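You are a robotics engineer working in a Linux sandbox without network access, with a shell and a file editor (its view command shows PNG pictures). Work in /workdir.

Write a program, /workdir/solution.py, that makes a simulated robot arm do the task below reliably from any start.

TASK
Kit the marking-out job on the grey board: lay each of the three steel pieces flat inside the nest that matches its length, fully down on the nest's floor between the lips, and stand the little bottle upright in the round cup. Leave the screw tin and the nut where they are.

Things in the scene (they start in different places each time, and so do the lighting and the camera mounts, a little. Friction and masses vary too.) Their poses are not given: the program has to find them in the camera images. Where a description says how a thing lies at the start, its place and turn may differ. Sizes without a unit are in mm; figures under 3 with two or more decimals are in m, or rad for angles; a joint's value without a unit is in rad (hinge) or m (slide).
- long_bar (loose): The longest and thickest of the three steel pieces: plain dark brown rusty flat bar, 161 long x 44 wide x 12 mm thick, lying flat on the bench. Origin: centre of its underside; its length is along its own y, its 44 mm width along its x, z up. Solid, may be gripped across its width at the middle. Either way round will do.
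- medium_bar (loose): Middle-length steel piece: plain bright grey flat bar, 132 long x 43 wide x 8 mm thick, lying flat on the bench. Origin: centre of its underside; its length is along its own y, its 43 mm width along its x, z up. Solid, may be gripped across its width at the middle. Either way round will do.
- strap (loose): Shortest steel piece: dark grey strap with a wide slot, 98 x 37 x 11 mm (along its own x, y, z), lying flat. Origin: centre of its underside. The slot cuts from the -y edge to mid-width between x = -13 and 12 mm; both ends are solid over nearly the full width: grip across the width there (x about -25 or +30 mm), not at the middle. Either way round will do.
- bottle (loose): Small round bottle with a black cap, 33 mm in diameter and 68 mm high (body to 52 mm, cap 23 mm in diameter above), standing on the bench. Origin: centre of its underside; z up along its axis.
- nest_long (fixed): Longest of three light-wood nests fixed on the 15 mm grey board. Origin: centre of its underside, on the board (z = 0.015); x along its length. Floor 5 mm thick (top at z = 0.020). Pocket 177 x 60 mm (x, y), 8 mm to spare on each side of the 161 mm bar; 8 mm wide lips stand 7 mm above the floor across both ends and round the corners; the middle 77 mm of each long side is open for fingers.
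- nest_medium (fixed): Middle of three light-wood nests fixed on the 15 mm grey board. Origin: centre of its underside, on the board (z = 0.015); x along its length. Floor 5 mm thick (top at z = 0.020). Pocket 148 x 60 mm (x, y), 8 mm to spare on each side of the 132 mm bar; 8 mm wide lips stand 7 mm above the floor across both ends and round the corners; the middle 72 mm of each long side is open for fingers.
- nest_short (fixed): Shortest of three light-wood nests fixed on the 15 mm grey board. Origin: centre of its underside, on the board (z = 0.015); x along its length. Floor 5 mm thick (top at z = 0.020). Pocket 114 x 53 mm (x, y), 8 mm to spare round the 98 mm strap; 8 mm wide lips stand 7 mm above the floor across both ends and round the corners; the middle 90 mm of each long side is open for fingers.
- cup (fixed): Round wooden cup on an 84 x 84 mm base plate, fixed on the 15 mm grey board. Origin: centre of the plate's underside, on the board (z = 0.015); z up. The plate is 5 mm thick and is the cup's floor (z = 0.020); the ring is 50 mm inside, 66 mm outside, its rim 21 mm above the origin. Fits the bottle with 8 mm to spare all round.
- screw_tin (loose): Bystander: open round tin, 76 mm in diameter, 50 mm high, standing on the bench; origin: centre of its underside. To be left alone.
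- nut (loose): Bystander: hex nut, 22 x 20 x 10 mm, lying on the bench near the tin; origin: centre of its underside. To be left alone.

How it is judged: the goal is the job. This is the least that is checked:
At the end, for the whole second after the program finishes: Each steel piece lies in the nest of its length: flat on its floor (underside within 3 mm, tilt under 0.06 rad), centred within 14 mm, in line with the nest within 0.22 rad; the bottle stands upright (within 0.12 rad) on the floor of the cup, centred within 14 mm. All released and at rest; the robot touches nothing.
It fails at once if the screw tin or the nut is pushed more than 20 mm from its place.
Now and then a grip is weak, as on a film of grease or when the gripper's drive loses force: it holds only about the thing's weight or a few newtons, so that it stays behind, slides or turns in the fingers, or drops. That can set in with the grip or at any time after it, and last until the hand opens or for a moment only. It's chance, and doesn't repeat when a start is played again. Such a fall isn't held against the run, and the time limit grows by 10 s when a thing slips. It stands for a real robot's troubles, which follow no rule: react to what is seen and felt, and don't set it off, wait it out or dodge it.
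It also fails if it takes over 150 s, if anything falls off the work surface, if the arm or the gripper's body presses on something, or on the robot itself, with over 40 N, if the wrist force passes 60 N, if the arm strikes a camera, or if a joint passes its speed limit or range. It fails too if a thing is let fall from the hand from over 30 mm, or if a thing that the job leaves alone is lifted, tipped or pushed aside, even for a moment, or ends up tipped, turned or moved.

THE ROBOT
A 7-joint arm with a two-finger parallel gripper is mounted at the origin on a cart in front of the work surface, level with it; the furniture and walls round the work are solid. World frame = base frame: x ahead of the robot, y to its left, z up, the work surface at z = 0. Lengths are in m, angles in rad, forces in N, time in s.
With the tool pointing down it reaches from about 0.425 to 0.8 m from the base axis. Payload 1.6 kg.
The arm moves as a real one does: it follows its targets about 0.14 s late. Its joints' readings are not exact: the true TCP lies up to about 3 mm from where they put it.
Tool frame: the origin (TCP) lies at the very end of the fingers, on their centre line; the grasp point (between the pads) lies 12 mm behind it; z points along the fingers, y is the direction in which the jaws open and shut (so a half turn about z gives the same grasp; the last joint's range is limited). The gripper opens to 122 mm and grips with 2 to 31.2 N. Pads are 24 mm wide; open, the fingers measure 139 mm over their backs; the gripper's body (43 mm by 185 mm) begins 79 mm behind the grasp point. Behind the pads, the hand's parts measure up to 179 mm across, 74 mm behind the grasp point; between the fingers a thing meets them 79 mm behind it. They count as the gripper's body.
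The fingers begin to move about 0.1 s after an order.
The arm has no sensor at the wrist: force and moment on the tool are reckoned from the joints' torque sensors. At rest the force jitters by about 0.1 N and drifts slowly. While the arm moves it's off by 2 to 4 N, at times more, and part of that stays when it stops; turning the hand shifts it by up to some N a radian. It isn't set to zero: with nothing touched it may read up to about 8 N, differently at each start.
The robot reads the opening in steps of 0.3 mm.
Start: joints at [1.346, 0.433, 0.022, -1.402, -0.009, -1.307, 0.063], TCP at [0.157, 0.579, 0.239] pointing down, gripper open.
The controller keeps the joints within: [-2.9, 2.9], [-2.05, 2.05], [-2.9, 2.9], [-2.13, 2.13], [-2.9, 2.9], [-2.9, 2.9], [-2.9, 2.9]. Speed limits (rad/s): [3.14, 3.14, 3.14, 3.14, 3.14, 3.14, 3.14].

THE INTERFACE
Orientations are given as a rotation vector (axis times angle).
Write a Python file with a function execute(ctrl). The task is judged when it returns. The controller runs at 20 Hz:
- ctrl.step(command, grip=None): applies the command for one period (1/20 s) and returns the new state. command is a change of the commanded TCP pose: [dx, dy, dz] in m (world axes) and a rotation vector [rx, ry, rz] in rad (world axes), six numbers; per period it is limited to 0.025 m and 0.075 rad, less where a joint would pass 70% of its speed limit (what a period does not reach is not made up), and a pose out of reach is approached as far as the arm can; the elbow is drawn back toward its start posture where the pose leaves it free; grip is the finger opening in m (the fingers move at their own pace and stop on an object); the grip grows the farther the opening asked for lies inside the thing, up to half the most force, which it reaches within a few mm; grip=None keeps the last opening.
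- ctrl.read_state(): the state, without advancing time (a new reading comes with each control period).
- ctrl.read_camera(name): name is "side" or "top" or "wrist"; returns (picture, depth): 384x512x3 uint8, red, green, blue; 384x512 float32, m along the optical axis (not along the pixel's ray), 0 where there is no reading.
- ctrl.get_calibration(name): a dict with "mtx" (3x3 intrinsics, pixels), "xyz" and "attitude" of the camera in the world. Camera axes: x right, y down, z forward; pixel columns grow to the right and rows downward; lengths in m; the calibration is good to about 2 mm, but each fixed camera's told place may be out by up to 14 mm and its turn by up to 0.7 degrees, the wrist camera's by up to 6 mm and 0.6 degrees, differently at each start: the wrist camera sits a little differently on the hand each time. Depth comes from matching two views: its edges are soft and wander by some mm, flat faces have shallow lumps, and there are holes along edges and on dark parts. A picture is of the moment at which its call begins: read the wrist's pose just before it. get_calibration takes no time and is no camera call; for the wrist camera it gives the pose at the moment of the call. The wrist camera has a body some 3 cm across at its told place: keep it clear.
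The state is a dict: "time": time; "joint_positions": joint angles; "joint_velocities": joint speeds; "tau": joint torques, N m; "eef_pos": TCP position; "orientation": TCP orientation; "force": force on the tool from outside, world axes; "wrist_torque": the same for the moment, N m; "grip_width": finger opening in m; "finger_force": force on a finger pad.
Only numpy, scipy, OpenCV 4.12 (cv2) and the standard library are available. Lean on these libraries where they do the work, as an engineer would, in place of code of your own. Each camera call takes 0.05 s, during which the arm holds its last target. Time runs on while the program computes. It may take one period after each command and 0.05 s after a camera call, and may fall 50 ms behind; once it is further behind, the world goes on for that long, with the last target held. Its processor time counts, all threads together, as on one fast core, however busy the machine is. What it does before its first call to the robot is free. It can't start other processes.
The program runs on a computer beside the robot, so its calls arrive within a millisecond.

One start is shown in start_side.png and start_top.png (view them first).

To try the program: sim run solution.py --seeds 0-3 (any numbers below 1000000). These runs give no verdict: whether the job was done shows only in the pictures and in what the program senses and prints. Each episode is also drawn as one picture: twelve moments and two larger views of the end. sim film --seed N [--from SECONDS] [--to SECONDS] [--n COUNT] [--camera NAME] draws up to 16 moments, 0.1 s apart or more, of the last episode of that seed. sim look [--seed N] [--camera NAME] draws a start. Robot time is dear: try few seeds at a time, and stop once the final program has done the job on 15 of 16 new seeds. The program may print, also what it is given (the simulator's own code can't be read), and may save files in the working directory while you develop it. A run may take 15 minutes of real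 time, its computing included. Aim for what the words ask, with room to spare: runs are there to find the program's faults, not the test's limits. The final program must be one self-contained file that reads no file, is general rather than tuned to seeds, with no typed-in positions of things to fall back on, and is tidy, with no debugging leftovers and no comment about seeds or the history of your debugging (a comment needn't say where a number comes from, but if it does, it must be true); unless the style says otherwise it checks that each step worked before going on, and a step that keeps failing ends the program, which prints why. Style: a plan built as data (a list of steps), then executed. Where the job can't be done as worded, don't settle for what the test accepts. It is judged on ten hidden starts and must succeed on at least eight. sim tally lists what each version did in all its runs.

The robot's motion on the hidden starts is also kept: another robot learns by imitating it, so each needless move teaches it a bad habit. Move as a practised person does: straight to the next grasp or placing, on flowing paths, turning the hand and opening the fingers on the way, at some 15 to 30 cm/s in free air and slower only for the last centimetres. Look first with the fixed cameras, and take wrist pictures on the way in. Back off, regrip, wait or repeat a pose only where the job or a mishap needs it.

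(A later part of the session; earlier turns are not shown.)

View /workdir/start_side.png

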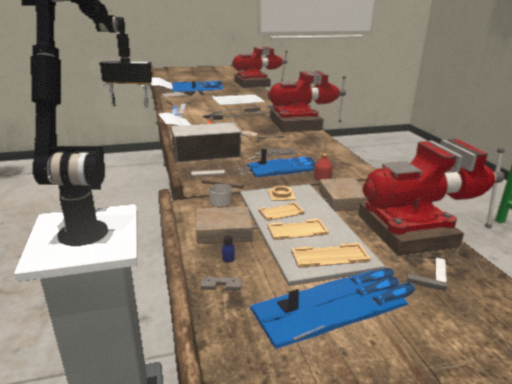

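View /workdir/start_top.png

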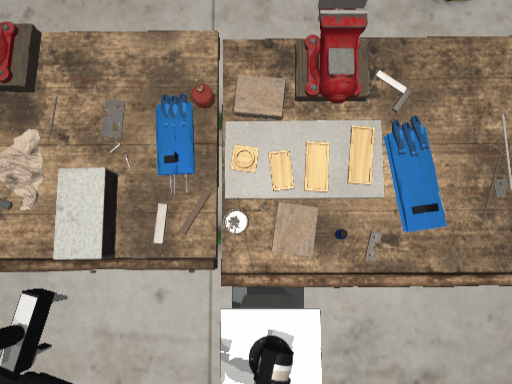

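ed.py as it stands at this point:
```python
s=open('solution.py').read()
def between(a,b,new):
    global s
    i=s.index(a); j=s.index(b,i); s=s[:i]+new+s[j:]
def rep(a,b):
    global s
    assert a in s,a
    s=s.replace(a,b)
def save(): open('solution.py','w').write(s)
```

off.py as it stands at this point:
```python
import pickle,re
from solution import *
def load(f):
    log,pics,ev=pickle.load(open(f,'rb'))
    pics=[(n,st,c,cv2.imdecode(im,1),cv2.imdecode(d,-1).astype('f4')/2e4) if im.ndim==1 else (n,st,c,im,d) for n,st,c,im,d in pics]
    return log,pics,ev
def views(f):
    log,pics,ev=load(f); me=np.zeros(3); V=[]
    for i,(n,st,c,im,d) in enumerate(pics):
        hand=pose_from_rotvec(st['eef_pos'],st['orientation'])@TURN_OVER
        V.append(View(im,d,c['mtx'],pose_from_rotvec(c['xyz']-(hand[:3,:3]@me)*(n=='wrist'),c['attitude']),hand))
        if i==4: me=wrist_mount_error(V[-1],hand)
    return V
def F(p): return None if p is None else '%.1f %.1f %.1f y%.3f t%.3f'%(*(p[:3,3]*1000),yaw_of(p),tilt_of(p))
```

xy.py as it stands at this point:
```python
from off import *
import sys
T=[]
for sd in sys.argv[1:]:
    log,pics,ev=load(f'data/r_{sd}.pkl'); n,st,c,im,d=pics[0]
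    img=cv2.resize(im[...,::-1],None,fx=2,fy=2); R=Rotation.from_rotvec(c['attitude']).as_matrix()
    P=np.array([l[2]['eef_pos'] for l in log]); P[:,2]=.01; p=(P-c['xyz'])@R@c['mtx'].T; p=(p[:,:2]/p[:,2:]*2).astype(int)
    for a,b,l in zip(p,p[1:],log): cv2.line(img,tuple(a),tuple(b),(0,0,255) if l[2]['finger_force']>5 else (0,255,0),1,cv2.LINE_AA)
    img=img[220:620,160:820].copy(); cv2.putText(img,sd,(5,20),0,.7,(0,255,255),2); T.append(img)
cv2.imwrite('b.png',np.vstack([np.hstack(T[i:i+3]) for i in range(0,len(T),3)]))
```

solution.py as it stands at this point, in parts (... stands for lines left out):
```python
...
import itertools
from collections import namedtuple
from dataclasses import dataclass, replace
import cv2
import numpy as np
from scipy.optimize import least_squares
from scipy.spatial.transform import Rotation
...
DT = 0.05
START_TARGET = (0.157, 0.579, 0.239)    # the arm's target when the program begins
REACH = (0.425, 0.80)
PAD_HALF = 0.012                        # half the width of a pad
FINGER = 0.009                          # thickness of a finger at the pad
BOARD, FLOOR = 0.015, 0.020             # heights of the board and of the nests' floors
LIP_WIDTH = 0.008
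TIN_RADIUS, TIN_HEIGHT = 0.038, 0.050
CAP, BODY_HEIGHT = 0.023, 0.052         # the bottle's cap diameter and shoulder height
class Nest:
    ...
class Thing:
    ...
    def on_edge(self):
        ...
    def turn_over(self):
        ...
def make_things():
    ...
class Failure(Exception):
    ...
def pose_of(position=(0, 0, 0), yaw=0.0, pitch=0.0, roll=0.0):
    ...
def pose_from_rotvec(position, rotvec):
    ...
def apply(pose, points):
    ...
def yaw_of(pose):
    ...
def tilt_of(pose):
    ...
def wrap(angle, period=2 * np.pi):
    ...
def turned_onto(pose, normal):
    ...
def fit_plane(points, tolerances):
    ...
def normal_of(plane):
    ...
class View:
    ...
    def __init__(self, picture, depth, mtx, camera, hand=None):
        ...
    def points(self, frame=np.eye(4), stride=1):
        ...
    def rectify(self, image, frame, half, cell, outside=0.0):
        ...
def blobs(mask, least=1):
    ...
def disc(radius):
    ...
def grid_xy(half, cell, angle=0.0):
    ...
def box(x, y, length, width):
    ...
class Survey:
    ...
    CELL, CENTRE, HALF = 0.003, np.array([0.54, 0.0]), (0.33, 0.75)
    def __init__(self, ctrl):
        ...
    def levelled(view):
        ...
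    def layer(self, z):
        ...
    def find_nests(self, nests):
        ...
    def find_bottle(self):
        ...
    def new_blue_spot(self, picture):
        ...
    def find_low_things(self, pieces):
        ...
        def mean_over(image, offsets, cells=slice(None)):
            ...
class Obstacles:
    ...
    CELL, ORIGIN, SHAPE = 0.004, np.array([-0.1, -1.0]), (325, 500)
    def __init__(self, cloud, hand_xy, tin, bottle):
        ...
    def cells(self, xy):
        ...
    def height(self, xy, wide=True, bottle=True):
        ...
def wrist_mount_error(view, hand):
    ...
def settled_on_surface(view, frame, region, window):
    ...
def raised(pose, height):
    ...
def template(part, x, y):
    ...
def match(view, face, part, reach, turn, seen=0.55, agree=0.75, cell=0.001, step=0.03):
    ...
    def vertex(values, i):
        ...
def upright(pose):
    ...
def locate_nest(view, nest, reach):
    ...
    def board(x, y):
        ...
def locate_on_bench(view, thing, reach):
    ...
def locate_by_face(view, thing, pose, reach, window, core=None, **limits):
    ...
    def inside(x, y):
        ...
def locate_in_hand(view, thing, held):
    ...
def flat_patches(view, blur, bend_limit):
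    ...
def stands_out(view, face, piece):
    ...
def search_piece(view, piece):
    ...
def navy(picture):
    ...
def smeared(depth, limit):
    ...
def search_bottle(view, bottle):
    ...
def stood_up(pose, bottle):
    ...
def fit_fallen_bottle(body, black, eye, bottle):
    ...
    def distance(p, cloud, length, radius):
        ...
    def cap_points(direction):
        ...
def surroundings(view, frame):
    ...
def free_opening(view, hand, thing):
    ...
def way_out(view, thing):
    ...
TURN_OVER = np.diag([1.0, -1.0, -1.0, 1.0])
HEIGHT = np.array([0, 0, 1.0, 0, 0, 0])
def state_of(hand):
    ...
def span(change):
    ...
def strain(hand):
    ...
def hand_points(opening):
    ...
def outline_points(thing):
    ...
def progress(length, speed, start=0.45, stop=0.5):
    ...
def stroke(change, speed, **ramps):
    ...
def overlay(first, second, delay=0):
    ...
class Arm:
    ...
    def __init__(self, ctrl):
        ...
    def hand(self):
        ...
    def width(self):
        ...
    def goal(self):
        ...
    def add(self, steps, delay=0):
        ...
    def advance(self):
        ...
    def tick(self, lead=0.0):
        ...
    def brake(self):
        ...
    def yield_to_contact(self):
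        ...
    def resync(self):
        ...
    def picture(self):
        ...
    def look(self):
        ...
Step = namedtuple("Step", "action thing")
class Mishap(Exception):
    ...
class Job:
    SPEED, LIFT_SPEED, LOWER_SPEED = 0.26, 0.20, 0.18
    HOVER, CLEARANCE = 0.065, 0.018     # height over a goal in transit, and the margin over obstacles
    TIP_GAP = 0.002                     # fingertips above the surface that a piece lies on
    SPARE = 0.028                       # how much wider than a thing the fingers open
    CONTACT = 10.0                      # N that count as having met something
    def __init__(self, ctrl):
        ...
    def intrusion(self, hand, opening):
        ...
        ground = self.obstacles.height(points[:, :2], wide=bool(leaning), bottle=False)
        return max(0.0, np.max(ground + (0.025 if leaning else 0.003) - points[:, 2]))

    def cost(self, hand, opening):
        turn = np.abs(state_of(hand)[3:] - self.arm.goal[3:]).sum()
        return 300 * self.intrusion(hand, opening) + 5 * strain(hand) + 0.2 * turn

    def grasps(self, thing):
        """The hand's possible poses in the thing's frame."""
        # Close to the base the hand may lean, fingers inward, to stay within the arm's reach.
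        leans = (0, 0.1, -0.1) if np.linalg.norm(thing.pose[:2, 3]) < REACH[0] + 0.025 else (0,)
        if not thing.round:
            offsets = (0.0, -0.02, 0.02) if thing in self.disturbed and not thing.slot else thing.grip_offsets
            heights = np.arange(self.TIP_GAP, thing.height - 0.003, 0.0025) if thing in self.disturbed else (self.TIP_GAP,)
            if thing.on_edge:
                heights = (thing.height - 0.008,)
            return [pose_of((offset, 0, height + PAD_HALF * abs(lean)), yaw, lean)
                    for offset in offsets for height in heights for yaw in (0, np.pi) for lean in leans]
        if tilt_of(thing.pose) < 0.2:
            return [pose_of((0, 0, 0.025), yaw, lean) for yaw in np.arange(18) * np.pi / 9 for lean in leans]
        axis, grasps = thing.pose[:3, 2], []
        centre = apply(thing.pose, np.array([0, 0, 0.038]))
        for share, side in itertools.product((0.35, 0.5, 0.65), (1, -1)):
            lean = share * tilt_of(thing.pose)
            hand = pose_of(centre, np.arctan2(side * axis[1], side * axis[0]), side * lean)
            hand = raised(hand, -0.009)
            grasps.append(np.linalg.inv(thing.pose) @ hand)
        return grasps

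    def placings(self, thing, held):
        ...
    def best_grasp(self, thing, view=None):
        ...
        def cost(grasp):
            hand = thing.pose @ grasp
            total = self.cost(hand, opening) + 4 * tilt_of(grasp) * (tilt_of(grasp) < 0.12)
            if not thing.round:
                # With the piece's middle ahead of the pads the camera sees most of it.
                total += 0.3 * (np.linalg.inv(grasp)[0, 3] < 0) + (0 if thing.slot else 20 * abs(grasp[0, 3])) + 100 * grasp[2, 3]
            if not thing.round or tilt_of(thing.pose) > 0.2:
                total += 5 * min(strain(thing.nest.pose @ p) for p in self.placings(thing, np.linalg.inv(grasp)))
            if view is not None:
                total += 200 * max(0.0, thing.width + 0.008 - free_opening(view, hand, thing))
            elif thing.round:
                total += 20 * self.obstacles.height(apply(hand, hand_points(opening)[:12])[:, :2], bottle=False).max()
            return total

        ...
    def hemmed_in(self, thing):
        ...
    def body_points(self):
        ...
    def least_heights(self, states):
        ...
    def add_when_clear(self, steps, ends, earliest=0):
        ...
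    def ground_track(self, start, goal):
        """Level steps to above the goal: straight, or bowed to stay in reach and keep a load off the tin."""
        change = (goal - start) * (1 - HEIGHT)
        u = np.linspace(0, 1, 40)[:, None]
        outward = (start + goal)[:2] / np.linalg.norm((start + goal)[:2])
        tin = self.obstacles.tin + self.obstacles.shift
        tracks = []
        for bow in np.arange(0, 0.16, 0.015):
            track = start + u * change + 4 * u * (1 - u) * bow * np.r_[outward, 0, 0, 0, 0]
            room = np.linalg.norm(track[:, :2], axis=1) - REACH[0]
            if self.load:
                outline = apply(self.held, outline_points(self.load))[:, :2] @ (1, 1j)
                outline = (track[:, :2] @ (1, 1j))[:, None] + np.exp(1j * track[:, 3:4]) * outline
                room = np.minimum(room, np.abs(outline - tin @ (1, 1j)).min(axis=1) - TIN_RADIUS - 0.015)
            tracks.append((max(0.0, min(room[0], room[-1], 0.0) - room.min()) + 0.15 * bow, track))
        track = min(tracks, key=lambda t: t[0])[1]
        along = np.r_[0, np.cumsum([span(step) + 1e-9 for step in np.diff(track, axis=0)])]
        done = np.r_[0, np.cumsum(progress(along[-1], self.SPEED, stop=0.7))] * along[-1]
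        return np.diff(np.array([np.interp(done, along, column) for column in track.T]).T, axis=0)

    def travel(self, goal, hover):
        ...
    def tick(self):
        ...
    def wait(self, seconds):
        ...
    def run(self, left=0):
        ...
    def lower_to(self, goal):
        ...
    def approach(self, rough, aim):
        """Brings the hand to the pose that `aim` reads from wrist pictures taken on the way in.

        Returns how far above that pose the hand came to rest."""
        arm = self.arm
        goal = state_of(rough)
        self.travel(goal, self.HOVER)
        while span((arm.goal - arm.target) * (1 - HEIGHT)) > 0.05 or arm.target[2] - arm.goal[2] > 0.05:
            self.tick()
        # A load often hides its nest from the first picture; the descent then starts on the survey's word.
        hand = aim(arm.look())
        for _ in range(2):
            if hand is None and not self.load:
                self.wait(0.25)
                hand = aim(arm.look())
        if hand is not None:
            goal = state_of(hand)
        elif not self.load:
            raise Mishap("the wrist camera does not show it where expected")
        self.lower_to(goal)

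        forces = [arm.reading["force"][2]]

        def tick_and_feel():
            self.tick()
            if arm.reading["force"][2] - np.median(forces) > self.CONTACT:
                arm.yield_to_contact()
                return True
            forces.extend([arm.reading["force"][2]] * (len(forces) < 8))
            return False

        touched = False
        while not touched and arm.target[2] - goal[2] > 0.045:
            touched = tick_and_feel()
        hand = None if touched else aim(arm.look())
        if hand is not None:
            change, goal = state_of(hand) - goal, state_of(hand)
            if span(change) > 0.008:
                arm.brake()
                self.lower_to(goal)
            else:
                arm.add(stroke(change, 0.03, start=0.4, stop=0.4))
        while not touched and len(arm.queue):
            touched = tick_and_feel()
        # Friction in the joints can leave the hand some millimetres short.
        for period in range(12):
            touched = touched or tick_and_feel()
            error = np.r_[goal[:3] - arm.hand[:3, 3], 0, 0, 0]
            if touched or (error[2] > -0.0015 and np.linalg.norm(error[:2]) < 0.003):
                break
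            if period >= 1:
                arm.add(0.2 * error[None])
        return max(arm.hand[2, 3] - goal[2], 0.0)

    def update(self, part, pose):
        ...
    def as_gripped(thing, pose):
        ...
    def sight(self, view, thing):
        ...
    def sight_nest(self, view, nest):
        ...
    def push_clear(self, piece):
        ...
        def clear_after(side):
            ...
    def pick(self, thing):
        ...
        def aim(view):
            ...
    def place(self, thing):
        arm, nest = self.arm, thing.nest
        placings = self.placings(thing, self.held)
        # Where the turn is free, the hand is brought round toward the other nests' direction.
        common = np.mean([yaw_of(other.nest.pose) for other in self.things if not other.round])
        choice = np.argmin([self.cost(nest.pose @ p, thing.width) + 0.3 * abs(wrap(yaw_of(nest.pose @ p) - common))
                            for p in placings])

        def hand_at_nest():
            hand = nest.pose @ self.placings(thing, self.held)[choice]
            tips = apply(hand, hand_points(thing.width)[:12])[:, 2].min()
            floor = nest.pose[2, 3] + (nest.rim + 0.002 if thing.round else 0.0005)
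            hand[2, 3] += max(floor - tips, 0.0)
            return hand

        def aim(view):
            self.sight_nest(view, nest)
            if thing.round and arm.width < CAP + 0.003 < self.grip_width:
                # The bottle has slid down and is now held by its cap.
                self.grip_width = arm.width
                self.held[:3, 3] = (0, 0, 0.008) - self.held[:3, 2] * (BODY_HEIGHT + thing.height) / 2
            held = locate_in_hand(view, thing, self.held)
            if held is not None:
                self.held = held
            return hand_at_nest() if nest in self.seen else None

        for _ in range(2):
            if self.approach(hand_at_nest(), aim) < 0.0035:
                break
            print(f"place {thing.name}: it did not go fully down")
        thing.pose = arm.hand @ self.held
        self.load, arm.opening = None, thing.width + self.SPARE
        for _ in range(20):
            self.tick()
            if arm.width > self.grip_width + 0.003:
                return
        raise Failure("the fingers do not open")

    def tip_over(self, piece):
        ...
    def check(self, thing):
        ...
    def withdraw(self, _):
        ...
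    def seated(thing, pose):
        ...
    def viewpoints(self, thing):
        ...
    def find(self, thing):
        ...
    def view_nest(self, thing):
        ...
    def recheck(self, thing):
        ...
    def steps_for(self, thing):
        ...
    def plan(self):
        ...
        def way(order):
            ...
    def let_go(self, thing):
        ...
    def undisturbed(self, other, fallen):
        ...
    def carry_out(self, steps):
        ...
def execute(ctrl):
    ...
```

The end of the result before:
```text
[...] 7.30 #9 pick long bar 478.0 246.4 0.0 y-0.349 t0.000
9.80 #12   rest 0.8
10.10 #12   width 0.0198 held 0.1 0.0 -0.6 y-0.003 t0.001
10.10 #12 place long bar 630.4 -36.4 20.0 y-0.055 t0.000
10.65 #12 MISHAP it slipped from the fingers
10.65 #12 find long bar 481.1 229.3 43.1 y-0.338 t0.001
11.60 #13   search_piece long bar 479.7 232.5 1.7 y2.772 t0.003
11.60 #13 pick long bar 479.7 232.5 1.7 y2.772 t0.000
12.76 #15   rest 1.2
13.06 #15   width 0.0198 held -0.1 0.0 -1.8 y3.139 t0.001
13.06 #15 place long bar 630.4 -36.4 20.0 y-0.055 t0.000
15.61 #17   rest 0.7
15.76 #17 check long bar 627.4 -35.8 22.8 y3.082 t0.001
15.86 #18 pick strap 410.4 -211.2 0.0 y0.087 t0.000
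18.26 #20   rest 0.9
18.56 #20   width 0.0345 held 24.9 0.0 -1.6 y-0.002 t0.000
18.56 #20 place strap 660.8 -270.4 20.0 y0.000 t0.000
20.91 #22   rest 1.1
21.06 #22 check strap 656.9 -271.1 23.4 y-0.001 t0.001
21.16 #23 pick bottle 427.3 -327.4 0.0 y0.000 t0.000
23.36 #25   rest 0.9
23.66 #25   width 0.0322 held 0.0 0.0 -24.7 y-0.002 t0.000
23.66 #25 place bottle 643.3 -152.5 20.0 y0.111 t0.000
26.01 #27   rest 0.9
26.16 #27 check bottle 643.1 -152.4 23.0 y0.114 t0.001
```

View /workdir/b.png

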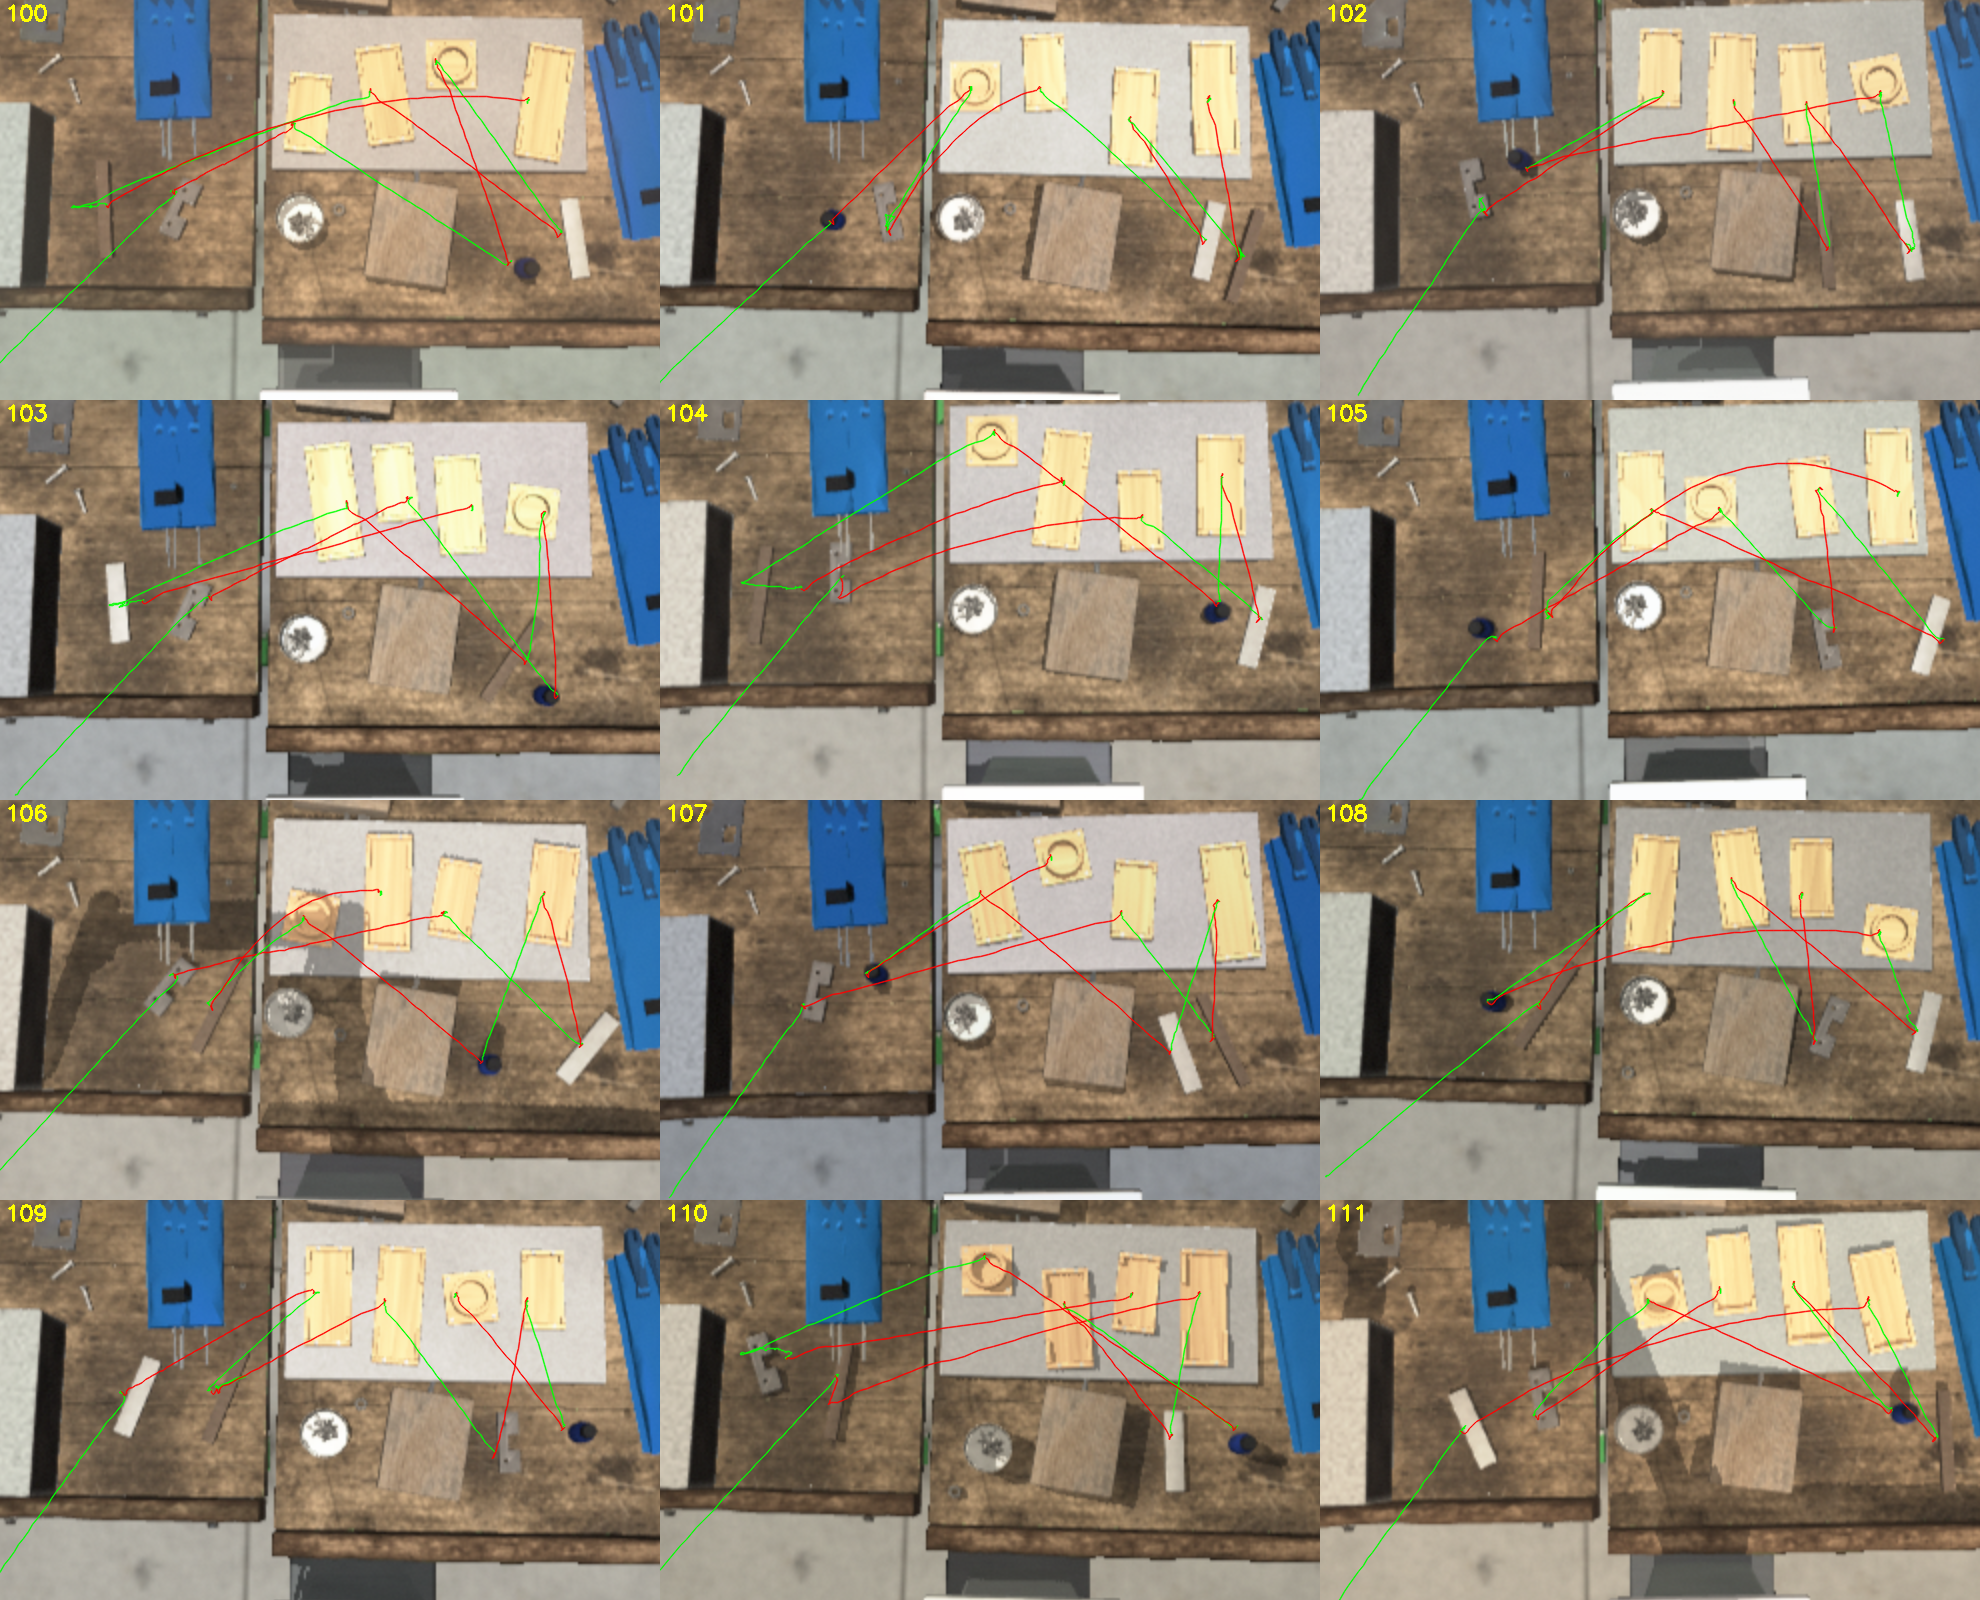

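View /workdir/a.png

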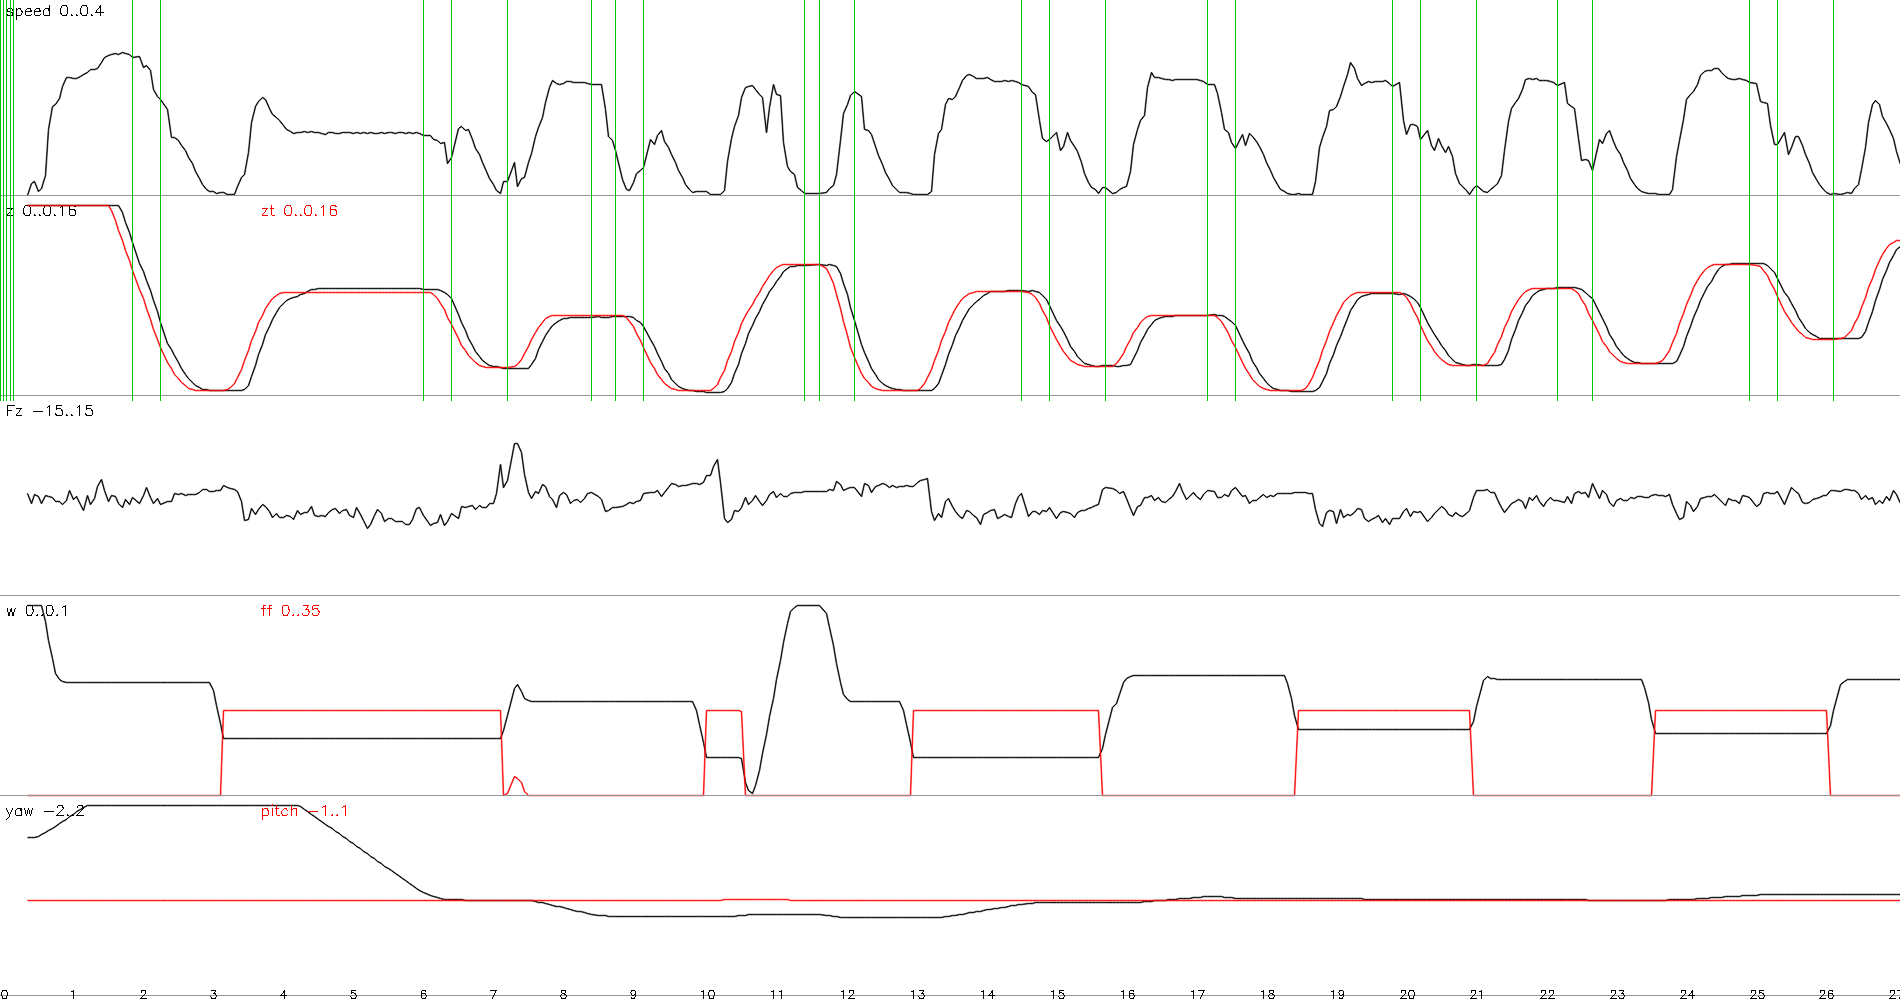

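```bash
cd /workdir; python3 - <<'E'
from ed import *
between("        tracks = []\n","        along = np.r_[0, np.cumsum([span",'''        outline = apply(self.held, outline_points(self.load))[:, :2] @ (1, 1j) if self.load else None

        def curve(corner, bow):
            control = start + corner * change + bow * np.r_[outward, 0, 0, 0, 0]
            return (1 - u) ** 2 * start + 2 * u * (1 - u) * control + u ** 2 * (start + change)

        def cost(track):
            xy = track[:, :2] @ (1, 1j)
            room = np.abs(xy) - REACH[0]
            if self.load:
                to_tin = np.abs(xy[:, None] + np.exp(1j * track[:, 3:4]) * outline - tin @ (1, 1j)).min(axis=1)
                room = np.minimum(room, to_tin - TIN_RADIUS - 0.012)
            return max(0.0, min(room[0], room[-1], 0.0) - room.min()) + 0.4 * np.abs(np.diff(xy)).sum()

        bowed = [curve(corner, bow) for corner in (0.15, 0.3, 0.5) for bow in np.arange(0.025, 0.26, 0.025)]
        track = min([curve(0.5, 0.0)] + bowed, key=cost)
''')
between("        # A load often hides","        forces = [",'''        # Once the survey has been corrected by a sighting, the descent may start on its word.
        hand = aim(arm.look())
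        if hand is None and not self.seen:
            hand = look_again()
        sighted = hand is not None
        goal = state_of(hand) if sighted else goal
        self.lower_to(goal)

''')
rep('''        self.travel(goal, self.HOVER)
''','''
        def look_again():
            for _ in range(3):
                self.wait(0.15)
                pose = aim(arm.look())
                if pose is not None:
                    return pose
            raise Mishap("the wrist camera does not show it where expected")

        self.travel(goal, self.HOVER)
''')
rep('''        hand = None if touched else aim(arm.look())
        if hand is not None:
            change, goal = state_of(hand) - goal, state_of(hand)
            if span(change) > 0.008:
''','''        hand = None if touched else aim(arm.look())
        if hand is None and not (sighted or touched or self.load):
            arm.brake()
            hand = look_again()
        if hand is not None:
            change, goal = state_of(hand) - arm.goal, state_of(hand)
            if span(change) > 0.008:
''')
rep('''                total += 0.3 * (np.linalg.inv(grasp)[0, 3] < 0)''','''                total += self.off_line(hand) + 0.3 * (np.linalg.inv(grasp)[0, 3] < 0)''')
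between("        # Where the turn is free","        def hand_at_nest",'''        choice = np.argmin([self.cost(nest.pose @ p, thing.width) + self.off_line(nest.pose @ p) for p in placings])

''')
rep('''    def grasps(self''','''    def off_line(self, hand):
        """The cost of turning the hand away from the nests' common direction, to which it must return."""
        common = np.mean([yaw_of(thing.nest.pose) for thing in self.things if not thing.round])
        return 0.3 * abs(wrap(yaw_of(hand) - common))

    def grasps(self''')
save()
E
python3 - <<'E'
from off import *
for sd in range(100,112):
    log,pics,ev=pickle.load(open(f'data/r_{sd}.pkl','rb')); t=np.array([l[2]['time'] for l in log]); v=np.array([np.abs(l[2]['joint_velocities']).max() for l in log]); d=np.diff(t)
    print(sd,[(round(t[i],1),round(d[i],2),round(v[i],2)) for i in np.flatnonzero(d>.115)].__repr__().replace('np.float64',''))
E
sed -n '/^class Obstacles/,$p' solution.py | sed -n '/^class Job/,$p'
```

```text
100 [((2.6), (0.16), (0.34)), ((6.4), (0.15), (0.81)), ((19.7), (0.17), (0.19)), ((20.6), (0.18), (0.03)), ((32.4), (0.15), (0.08))]
101 [((10.8), (0.2), (0.01)), ((20.8), (0.16), (0.03)), ((22.3), (0.17), (0.35)), ((25.0), (0.17), (0.01))]
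102 [((4.6), (0.16), (0.04)), ((20.3), (0.18), (0.01))]
103 []
104 [((8.6), (0.16), (0.37)), ((9.2), (0.15), (0.29)), ((12.8), (0.15), (0.03))]
105 [((11.0), (0.15), (0.21)), ((22.6), (0.19), (0.01))]
106 [((12.1), (0.15), (0.21)), ((13.0), (0.18), (0.06))]
107 []
108 [((16.0), (0.21), (0.4)), ((16.5), (0.15), (0.43)), ((20.6), (0.15), (0.05)), ((24.6), (0.17), (0.59))]
109 [((11.5), (0.21), (0.03))]
110 []
111 []
class Job:
    SPEED, LIFT_SPEED, LOWER_SPEED = 0.26, 0.20, 0.18
    HOVER, CLEARANCE = 0.065, 0.018     # height over a goal in transit, and the margin over obstacles
    TIP_GAP = 0.002                     # fingertips above the surface that a piece lies on
    SPARE = 0.028                       # how much wider than a thing the fingers open
    CONTACT = 10.0                      # N that count as having met something

    def __init__(self, ctrl):
        self.things = make_things()
        *pieces, self.bottle = self.things
        self.survey = survey = Survey(ctrl)
        self.arm = Arm(ctrl)
        survey.find_nests([thing.nest for thing in self.things])
        self.bottle.pose = survey.find_bottle()
        tin = survey.find_low_things(pieces)
        self.obstacles = Obstacles(survey.cloud, self.arm.hand[:2, 3], tin, self.bottle)
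        self.seen = {}                  # what the wrist camera has located: how far off the survey was
        self.disturbed = set()          # things that may no longer lie flat on the bench
        self.load = self.held = None    # the thing in the hand, and its pose in the hand's frame
        self.grip_width = 0.0

    # ------------------------------------------------------------ choosing poses

    def intrusion(self, hand, opening):
        """How deep the gripper's body and the camera would reach into the surroundings."""
        points = hand_points(opening)
        points = apply(hand, points[points[:, 2] > 0.06])
        leaning = tilt_of(hand) > 0.45
        ground = self.obstacles.height(points[:, :2], wide=bool(leaning), bottle=False)
        return max(0.0, np.max(ground + (0.025 if leaning else 0.003) - points[:, 2]))

    def cost(self, hand, opening):
        turn = np.abs(state_of(hand)[3:] - self.arm.goal[3:]).sum()
        return 300 * self.intrusion(hand, opening) + 5 * strain(hand) + 0.2 * turn

    def off_line(self, hand):
        """The cost of turning the hand away from the nests' common direction, to which it must return."""
        common = np.mean([yaw_of(thing.nest.pose) for thing in self.things if not thing.round])
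        return 0.3 * abs(wrap(yaw_of(hand) - common))

    def grasps(self, thing):
        """The hand's possible poses in the thing's frame."""
        # Close to the base the hand may lean, fingers inward, to stay within the arm's reach.
        leans = (0, 0.1, -0.1) if np.linalg.norm(thing.pose[:2, 3]) < REACH[0] + 0.025 else (0,)
        if not thing.round:
            offsets = (0.0, -0.02, 0.02) if thing in self.disturbed and not thing.slot else thing.grip_offsets
            heights = np.arange(self.TIP_GAP, thing.height - 0.003, 0.0025) if thing in self.disturbed else (self.TIP_GAP,)
            if thing.on_edge:
                heights = (thing.height - 0.008,)
            return [pose_of((offset, 0, height + PAD_HALF * abs(lean)), yaw, lean)
                    for offset in offsets for height in heights for yaw in (0, np.pi) for lean in leans]
        if tilt_of(thing.pose) < 0.2:
            return [pose_of((0, 0, 0.025), yaw, lean) for yaw in np.arange(18) * np.pi / 9 for lean in leans]
        axis, grasps = thing.pose[:3, 2], []
        centre = apply(thing.pose, np.array([0, 0, 0.038]))
        for share, side in itertools.product((0.35, 0.5, 0.65), (1, -1)):
            lean = share * tilt_of(thing.pose)
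            hand = pose_of(centre, np.arctan2(side * axis[1], side * axis[0]), side * lean)
            hand = raised(hand, -0.009)
            grasps.append(np.linalg.inv(thing.pose) @ hand)
        return grasps

    def placings(self, thing, held):
        """The hand's possible poses in the nest's frame."""
        yaws = np.arange(18) * np.pi / 9 if thing.round else (0, np.pi)
        # A piece on edge is stood to one side, from where it can fall flat into the middle.
        aside = min((thing.height + thing.width) / 2, (thing.nest.width - thing.width) / 2 - 0.004) if thing.on_edge else 0
        return [pose_of(yaw=yaw) @ pose_of((0, aside, 0)) @ np.linalg.inv(held) for yaw in yaws]

    def best_grasp(self, thing, view=None):
        opening = thing.width + self.SPARE

        def cost(grasp):
            hand = thing.pose @ grasp
            total = self.cost(hand, opening) + 4 * tilt_of(grasp) * (tilt_of(grasp) < 0.12)
            if not thing.round:
                # With the piece's middle ahead of the pads the camera sees most of it.
                total += self.off_line(hand) + 0.3 * (np.linalg.inv(grasp)[0, 3] < 0) + (0 if thing.slot else 20 * abs(grasp[0, 3])) + 100 * grasp[2, 3]
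            if not thing.round or tilt_of(thing.pose) > 0.2:
                total += 5 * min(strain(thing.nest.pose @ p) for p in self.placings(thing, np.linalg.inv(grasp)))
            if view is not None:
                total += 200 * max(0.0, thing.width + 0.008 - free_opening(view, hand, thing))
            elif thing.round:
                total += 20 * self.obstacles.height(apply(hand, hand_points(opening)[:12])[:, :2], bottle=False).max()
            return total

        return min(self.grasps(thing), key=cost)

    def hemmed_in(self, thing):
        """Whether something tall stands where the gripper's body would be."""
        return not thing.round and self.intrusion(thing.pose @ self.best_grasp(thing), thing.width) > 0

    # ------------------------------------------------------------ moving

    def body_points(self):
        points = hand_points(max(self.arm.opening, self.arm.width))
        return np.vstack([points, apply(self.held, outline_points(self.load))]) if self.load else points

    def least_heights(self, states):
        """For each state, the lowest the hand may be."""
        points = np.einsum("nij,pj->npi", Rotation.from_euler("ZYX", states[:, 3:]).as_matrix(), self.body_points())
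        ground = self.obstacles.height(points[..., :2] + states[:, None, :2], bottle=self.load is not self.bottle)
        return (ground - points[..., 2]).max(axis=1) + self.CLEARANCE

    def add_when_clear(self, steps, ends, earliest=0):
        """Queues the steps as early as keeps the hand clear, except straight above the given end states."""
        arm = self.arm
        for delay in range(max(earliest, 0), len(arm.queue) + 1):
            states = arm.target + np.cumsum(overlay(arm.queue, steps, delay), axis=0)
            off = np.min([np.linalg.norm((states - end) * (1, 1, 0, 0.08, 0.08, 0.08), axis=1) for end in ends], axis=0)
            moving = states[delay:][off[delay:] > 0.004]
            if not len(moving) or np.all(moving[:, 2] >= self.least_heights(moving) - 0.002):
                break
        arm.add(steps, delay)

    def ground_track(self, start, goal):
        """Level steps to above the goal: straight, or bowed to stay in reach and keep a load off the tin."""
        change = (goal - start) * (1 - HEIGHT)
        u = np.linspace(0, 1, 40)[:, None]
        outward = (start + goal)[:2] / np.linalg.norm((start + goal)[:2])
        tin = self.obstacles.tin + self.obstacles.shift
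        outline = apply(self.held, outline_points(self.load))[:, :2] @ (1, 1j) if self.load else None

        def curve(corner, bow):
            control = start + corner * change + bow * np.r_[outward, 0, 0, 0, 0]
            return (1 - u) ** 2 * start + 2 * u * (1 - u) * control + u ** 2 * (start + change)

        def cost(track):
            xy = track[:, :2] @ (1, 1j)
            room = np.abs(xy) - REACH[0]
            if self.load:
                to_tin = np.abs(xy[:, None] + np.exp(1j * track[:, 3:4]) * outline - tin @ (1, 1j)).min(axis=1)
                room = np.minimum(room, to_tin - TIN_RADIUS - 0.012)
            return max(0.0, min(room[0], room[-1], 0.0) - room.min()) + 0.4 * np.abs(np.diff(xy)).sum()

        bowed = [curve(corner, bow) for corner in (0.15, 0.3, 0.5) for bow in np.arange(0.025, 0.26, 0.025)]
        track = min([curve(0.5, 0.0)] + bowed, key=cost)
        along = np.r_[0, np.cumsum([span(step) + 1e-9 for step in np.diff(track, axis=0)])]
        done = np.r_[0, np.cumsum(progress(along[-1], self.SPEED, stop=0.7))] * along[-1]
        return np.diff(np.array([np.interp(done, along, column) for column in track.T]).T, axis=0)

    def travel(self, goal, hover):
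        """Queues the way to a point `hover` above the goal: up, across and down to it as one curve."""
        arm = self.arm
        start = arm.goal
        track = self.ground_track(start, goal)
        least = self.least_heights(start + np.cumsum(track, axis=0))
        arrival = max(goal[2] + hover, least[-1])
        peak = max(start[2], arrival, least.max(), self.HOVER)
        arm.add(stroke(HEIGHT * (peak - start[2]), self.LIFT_SPEED, start=0.35, stop=0.6), max(len(arm.queue) - 5, 0))
        self.add_when_clear(track, (arm.target, start, goal))
        if peak > arrival + 0.001:
            blocked = np.flatnonzero(least > arrival)
            seconds = DT * (len(track) - (blocked[-1] if len(blocked) else 0))
            steps = stroke(HEIGHT * (arrival - peak), min((peak - arrival) / max(seconds - 0.3, 0.1), self.LOWER_SPEED))
            self.add_when_clear(steps, (start, goal), earliest=len(arm.queue) - len(steps))

    def tick(self):
        self.arm.tick()
        if self.load and self.arm.width < (CAP if self.load.round else self.grip_width) - 0.004:
            raise Mishap("it slipped from the fingers")

    def wait(self, seconds):
        for _ in range(round(seconds / DT)):
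            self.tick()

    def run(self, left=0):
        while len(self.arm.queue) > left:
            self.tick()

    def lower_to(self, goal):
        """Queues what is left of the way to the goal: across first, down as soon as that is clear."""
        arm = self.arm
        arm.add(stroke((goal - arm.goal) * (1 - HEIGHT), 0.12, start=0.4, stop=0.4))
        self.add_when_clear(stroke(goal - arm.goal, self.LOWER_SPEED, start=0.35, stop=0.7), (goal,))

    def approach(self, rough, aim):
        """Brings the hand to the pose that `aim` reads from wrist pictures taken on the way in.

        Returns how far above that pose the hand came to rest."""
        arm = self.arm
        goal = state_of(rough)

        def look_again():
            for _ in range(3):
                self.wait(0.15)
                pose = aim(arm.look())
                if pose is not None:
                    return pose
            raise Mishap("the wrist camera does not show it where expected")

        self.travel(goal, self.HOVER)
        while span((arm.goal - arm.target) * (1 - HEIGHT)) > 0.05 or arm.target[2] - arm.goal[2] > 0.05:
            self.tick()
        # Once the survey has been corrected by a sighting, the descent may start on its word.
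        hand = aim(arm.look())
        if hand is None and not self.seen:
            hand = look_again()
        sighted = hand is not None
        goal = state_of(hand) if sighted else goal
        self.lower_to(goal)

        forces = [arm.reading["force"][2]]

        def tick_and_feel():
            self.tick()
            if arm.reading["force"][2] - np.median(forces) > self.CONTACT:
                arm.yield_to_contact()
                return True
            forces.extend([arm.reading["force"][2]] * (len(forces) < 8))
            return False

        touched = False
        while not touched and arm.target[2] - goal[2] > 0.045:
            touched = tick_and_feel()
        hand = None if touched else aim(arm.look())
        if hand is None and not (sighted or touched or self.load):
            arm.brake()
            hand = look_again()
        if hand is not None:
            change, goal = state_of(hand) - arm.goal, state_of(hand)
            if span(change) > 0.008:
                arm.brake()
                self.lower_to(goal)
            else:
                arm.add(stroke(change, 0.03, start=0.4, stop=0.4))
        while not touched and len(arm.queue):
            touched = tick_and_feel()
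        # Friction in the joints can leave the hand some millimetres short.
        for period in range(12):
            touched = touched or tick_and_feel()
            error = np.r_[goal[:3] - arm.hand[:3, 3], 0, 0, 0]
            if touched or (error[2] > -0.0015 and np.linalg.norm(error[:2]) < 0.003):
                break
            if period >= 1:
                arm.add(0.2 * error[None])
        return max(arm.hand[2, 3] - goal[2], 0.0)

    def update(self, part, pose):
        """Records a wrist sighting, and shifts all that is still unseen by the survey's error so far."""
        if part not in self.seen and part not in self.disturbed:
            self.seen[part] = pose[:2, 3] - part.pose[:2, 3] + self.obstacles.shift
            shift = np.mean(list(self.seen.values()), axis=0)
            for other in self.things + [thing.nest for thing in self.things]:
                if other not in self.seen and other not in self.disturbed:
                    other.pose[:2, 3] += shift - self.obstacles.shift
            self.obstacles.shift = shift
        part.pose = pose

    @staticmethod
    def as_gripped(thing, pose):
        """The pose without slight tilts, and without the sideways tilt of a piece, which the pads undo."""
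        if thing.round:
            return stood_up(pose, thing) if tilt_of(pose) < 0.2 else pose
        pitch = -np.arcsin(pose[2, 0])
        middle = raised(pose, thing.height / 2)[:3, 3]
        return raised(pose_of(middle, yaw_of(pose), pitch if abs(pitch) > 0.025 else 0.0), -thing.height / 2)

    def sight(self, view, thing):
        """Updates the thing's pose from the picture; False if it is not to be seen there."""
        if thing not in self.disturbed:
            pose = locate_on_bench(view, thing, 0.018 if thing in self.seen else 0.032)
        elif thing.round and tilt_of(thing.pose) > 0.2:
            pose = thing.pose
        else:
            # Where this fails, the search that found it a moment ago still holds.
            pose = locate_by_face(view, thing, thing.pose, 0.012, 0.005)
            pose = thing.pose if pose is None else self.as_gripped(thing, pose)
        if pose is not None:
            self.update(thing, pose)
        return pose is not None

    def sight_nest(self, view, nest):
        pose = locate_nest(view, nest, 0.008 if nest in self.seen else 0.025)
        if pose is not None:
            self.update(nest, pose)

    # ------------------------------------------------------------ steps

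    def push_clear(self, piece):
        """Slides a piece sideways, away from something tall, with the hand edge-on to that."""
        arm, opening = self.arm, 0.06

        def clear_after(side):
            for distance in np.arange(0.005, 0.08, 0.005):
                hand = piece.pose @ pose_of((0, side * distance, 0)) @ grasp
                if self.intrusion(hand, piece.width) == 0:
                    return distance + 0.01
            return np.inf

        grasp = self.best_grasp(piece)
        side = min((-1, 1), key=clear_after)
        distance, gap = clear_after(side), 0.005
        if np.isinf(distance):
            raise Failure(f"there is no room for the hand at the {piece.name}")
        behind = -side * (piece.width / 2 + PAD_HALF + gap)
        push = min((pose_of((0, behind, self.TIP_GAP + 0.001 + PAD_HALF * np.sin(lean)), side * np.pi / 2, lean)
                    for lean in (0.2, 0.4)), key=lambda p: self.cost(piece.pose @ p, opening))
        arm.opening = opening
        if self.approach(piece.pose @ push, lambda view: piece.pose @ push if self.sight(view, piece) else None) > 0.003:
            raise Mishap("the hand met something on the way down")
        direction = side * piece.pose[:3, 1]
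        arm.add(stroke(np.r_[direction * (distance + gap), 0, 0, 0], 0.08))
        rest = arm.reading["force"]
        while len(arm.queue):
            self.tick()
            if (rest - arm.reading["force"]) @ direction > self.CONTACT:
                raise Mishap("it does not slide")
        piece.pose[:3, 3] += direction * distance
        arm.add(stroke(np.r_[-0.004 * direction, 0, 0, 0], 0.05))

    def pick(self, thing):
        arm = self.arm
        grasp = self.best_grasp(thing, thing.last_view)
        arm.opening = thing.width + self.SPARE
        slide = np.zeros(3)

        def aim(view):
            nonlocal slide
            if not self.sight(view, thing):
                return None
            hand = thing.pose @ grasp
            arm.opening = np.clip(free_opening(view, hand, thing), thing.width + 0.005, arm.opening)
            if not thing.round and thing not in self.disturbed:
                slide = max(slide, way_out(view, thing), key=np.linalg.norm)
            return hand

        if self.approach(thing.pose @ grasp, aim) > 0.003:
            raise Mishap("the hand met something on the way down")
        arm.opening = 0.0
        for _ in range(20):
            self.tick()
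            if arm.reading["finger_force"] > 8 or arm.width < thing.width - 0.006:
                break
        if not thing.round and abs(arm.width - thing.height) < abs(arm.width - thing.width) < 0.03 and arm.width > 0.006:
            # A piece that was lying aslant has been squeezed onto its other side.
            thing.pose = raised(thing.pose, (thing.height - thing.width) / 2)
            thing.turn_over()
        if abs(arm.width - thing.width) > 0.005:
            raise Mishap(f"the fingers closed to {arm.width * 1000:.0f} mm")
        self.load, self.grip_width = thing, arm.width
        self.held = np.linalg.inv(arm.hand) @ thing.pose
        self.held[1, 3] = 0.0
        self.disturbed.add(thing)
        if slide.any():
            arm.add(stroke(HEIGHT * 0.007, 0.05))
            arm.add(stroke(np.r_[slide, 0, 0, 0], 0.15), delay=2)

    def place(self, thing):
        arm, nest = self.arm, thing.nest
        placings = self.placings(thing, self.held)
        choice = np.argmin([self.cost(nest.pose @ p, thing.width) + self.off_line(nest.pose @ p) for p in placings])

        def hand_at_nest():
            hand = nest.pose @ self.placings(thing, self.held)[choice]
            tips = apply(hand, hand_points(thing.width)[:12])[:, 2].min()
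            floor = nest.pose[2, 3] + (nest.rim + 0.002 if thing.round else 0.0005)
            hand[2, 3] += max(floor - tips, 0.0)
            return hand

        def aim(view):
            self.sight_nest(view, nest)
            if thing.round and arm.width < CAP + 0.003 < self.grip_width:
                # The bottle has slid down and is now held by its cap.
                self.grip_width = arm.width
                self.held[:3, 3] = (0, 0, 0.008) - self.held[:3, 2] * (BODY_HEIGHT + thing.height) / 2
            held = locate_in_hand(view, thing, self.held)
            if held is not None:
                self.held = held
            return hand_at_nest() if nest in self.seen else None

        for _ in range(2):
            if self.approach(hand_at_nest(), aim) < 0.0035:
                break
            print(f"place {thing.name}: it did not go fully down")
        thing.pose = arm.hand @ self.held
        self.load, arm.opening = None, thing.width + self.SPARE
        for _ in range(20):
            self.tick()
            if arm.width > self.grip_width + 0.003:
                return
        raise Failure("the fingers do not open")

    def tip_over(self, piece):
        """With one pad, topples a piece that stands on edge at the side of its nest."""
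        if not piece.on_edge:
            return
        arm, nest = self.arm, piece.nest
        toward = nest.pose[:3, 1] * np.sign(nest.pose[:3, 1] @ (nest.pose - piece.pose)[:3, 3])
        arm.opening = piece.width + 0.03
        arm.add(stroke(HEIGHT * 0.001, 0.05))
        arm.add(stroke(np.r_[toward * (0.015 + piece.width + 0.008), 0, 0, 0] + HEIGHT * 0.006, 0.05), delay=2)
        self.run()
        arm.opening = 0.07
        self.wait(0.3)
        piece.turn_over()
        piece.pose[:3, 3] += toward * (piece.width + piece.height) / 2

    def check(self, thing):
        """Confirms, as the fingers part, that the thing lies in its nest."""
        view = self.arm.look()
        self.sight_nest(view, thing.nest)
        pose = locate_by_face(view, thing, upright(thing.pose), 0.012, 0.006, seen=0.35)
        if pose is not None:
            thing.pose = stood_up(pose, thing) if thing.round else pose
        if pose is None or tilt_of(pose) > 0.2 or not self.seated(thing, thing.pose):
            raise Mishap("it is not seen to lie properly in its nest")

    def withdraw(self, _):
        self.arm.add(stroke(HEIGHT * max(0.13 - self.arm.goal[2], 0), self.LIFT_SPEED))
        self.run()

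    @staticmethod
    def seated(thing, pose):
        relative = np.linalg.inv(thing.nest.pose) @ pose
        x, y, z = np.abs(relative[:3, 3])
        if thing.round:
            return np.hypot(x, y) < 0.011 and z < 0.003 and tilt_of(relative) < 0.1
        pitch, roll = np.abs(relative[2, :2])
        return (not thing.on_edge and x < 0.009 and y < 0.009 and z < 0.0022 and pitch < 0.025 and roll < 0.08
                and abs(wrap(yaw_of(relative), np.pi)) < 0.05)

    def viewpoints(self, thing):
        """Places from which to look for a lost thing, nearest first."""
        centre = thing.pose[:2, 3]
        yield centre, 0.18 if thing.round else 0.11
        if thing.round:
            spot = self.survey.new_blue_spot(self.arm.ctrl.read_camera("top")[0])
            if spot is not None:
                yield spot + self.obstacles.shift, 0.16
        for offset in ((0, 0), (0, 0.2), (-0.15, 0), (0, -0.2), (0.15, 0), (0, 0.35), (0, -0.35)):
            yield centre + offset, 0.2

    def find(self, thing):
        """Looks for a thing that is not where it should be; returns whether it lies in its nest."""
        arm = self.arm
        search = search_bottle if thing.round else search_piece
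        self.disturbed.add(thing)
        arm.opening = 0.1
        for xy, z in self.viewpoints(thing):
            xy = xy * np.clip(np.linalg.norm(xy), REACH[0] + 0.02, REACH[1] - 0.06) / np.linalg.norm(xy)
            self.travel(state_of(pose_of((*xy, z), arm.goal[3])), hover=0.0)
            self.run()
            self.wait(0.15)
            view = arm.look()
            arm.resync()
            pose = search(view, thing)
            # A bottle may still be rolling.
            for _ in range(15 if thing.round else 0):
                if pose is None or np.linalg.norm(pose[:3, 3] - thing.pose[:3, 3]) < 0.002:
                    break
                self.wait(0.1)
                thing.pose, view = pose, arm.look()
                pose = search(view, thing)
            if pose is not None:
                self.sight_nest(view, thing.nest)
                thing.pose, thing.last_view = self.as_gripped(thing, pose), view
                return self.seated(thing, pose)
        raise Failure(f"the {thing.name} is nowhere to be seen")

    def view_nest(self, thing):
        """Locates a nest beforehand, for a hold in which the wrist camera will not see it."""
        self.travel(state_of(pose_of(thing.nest.pose[:3, 3])), hover=0.08)
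        self.run(left=6)
        self.sight_nest(self.arm.look(), thing.nest)

    def recheck(self, thing):
        """Has another look at a finished thing that a falling one may have struck."""
        self.travel(state_of(pose_of(thing.nest.pose[:3, 3], self.arm.goal[3])), hover=0.09)
        self.run(left=4)
        self.check(thing)

    # ------------------------------------------------------------ the plan

    def steps_for(self, thing):
        fallen = thing.round and tilt_of(thing.pose) > 0.2
        actions = [(self.view_nest, fallen and thing.nest not in self.seen), (self.push_clear, self.hemmed_in(thing)),
                   (self.pick, True), (self.place, True), (self.tip_over, thing.on_edge), (self.check, True)]
        return [Step(action, thing) for action, needed in actions if needed]

    def plan(self):
        """All the steps, in the order that makes the way shortest; pieces to be pushed clear come last."""
        late = [thing for thing in self.things if self.hemmed_in(thing)]

        def way(order):
            stops = [self.arm.goal[:2]] + [part.pose[:2, 3] for thing in order for part in (thing, thing.nest)]
            return np.linalg.norm(np.diff(stops, axis=0), axis=1).sum()

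        early = itertools.permutations(thing for thing in self.things if thing not in late)
        order = min((list(order) + late for order in early), key=way)
        return [step for thing in order for step in self.steps_for(thing)] + [Step(self.withdraw, None)]

    def let_go(self, thing):
        """After a mishap: stops, sets down whatever is still held, and frees the fingers."""
        arm = self.arm
        arm.brake()
        if self.load:
            thing.pose, self.load = arm.hand @ self.held, None
        arm.opening = thing.width + self.SPARE
        if arm.width > thing.width - 0.006:
            self.wait(0.25)

    def undisturbed(self, other, fallen):
        """Whether the other thing is well away from the fallen one, or seen to lie as before."""
        if np.linalg.norm(other.pose[:2, 3] - fallen.pose[:2, 3]) > 0.13:
            return True
        return locate_by_face(fallen.last_view, other, other.pose, 0.004, 0.004) is not None

    def carry_out(self, steps):
        mishaps = dict.fromkeys(self.things, 0)
        while steps:
            action, thing = steps.pop(0)
            try:
                action(thing)
            except Mishap as mishap:
                print(f"{action.__name__} {thing.name}: {mishap}")
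                mishaps[thing] += 1
                if mishaps[thing] > 4:
                    raise Failure(f"the {thing.name} keeps going wrong: {mishap}") from None
                self.let_go(thing)
                redo = [] if self.find(thing) else self.steps_for(thing)
                steps = [step for step in steps if step.thing is not thing]
                struck = [other for other in self.things if other is not thing
                          and all(step.thing is not other for step in steps) and not self.undisturbed(other, thing)]
                steps = redo + [Step(self.recheck, other) for other in struck] + steps


def execute(ctrl):
    try:
        job = Job(ctrl)
        job.carry_out(job.plan())
    except Failure as failure:
        print(f"Stopped: {failure}")
    else:
        print("Done: all three pieces lie in their nests and the bottle stands in the cup.")
```

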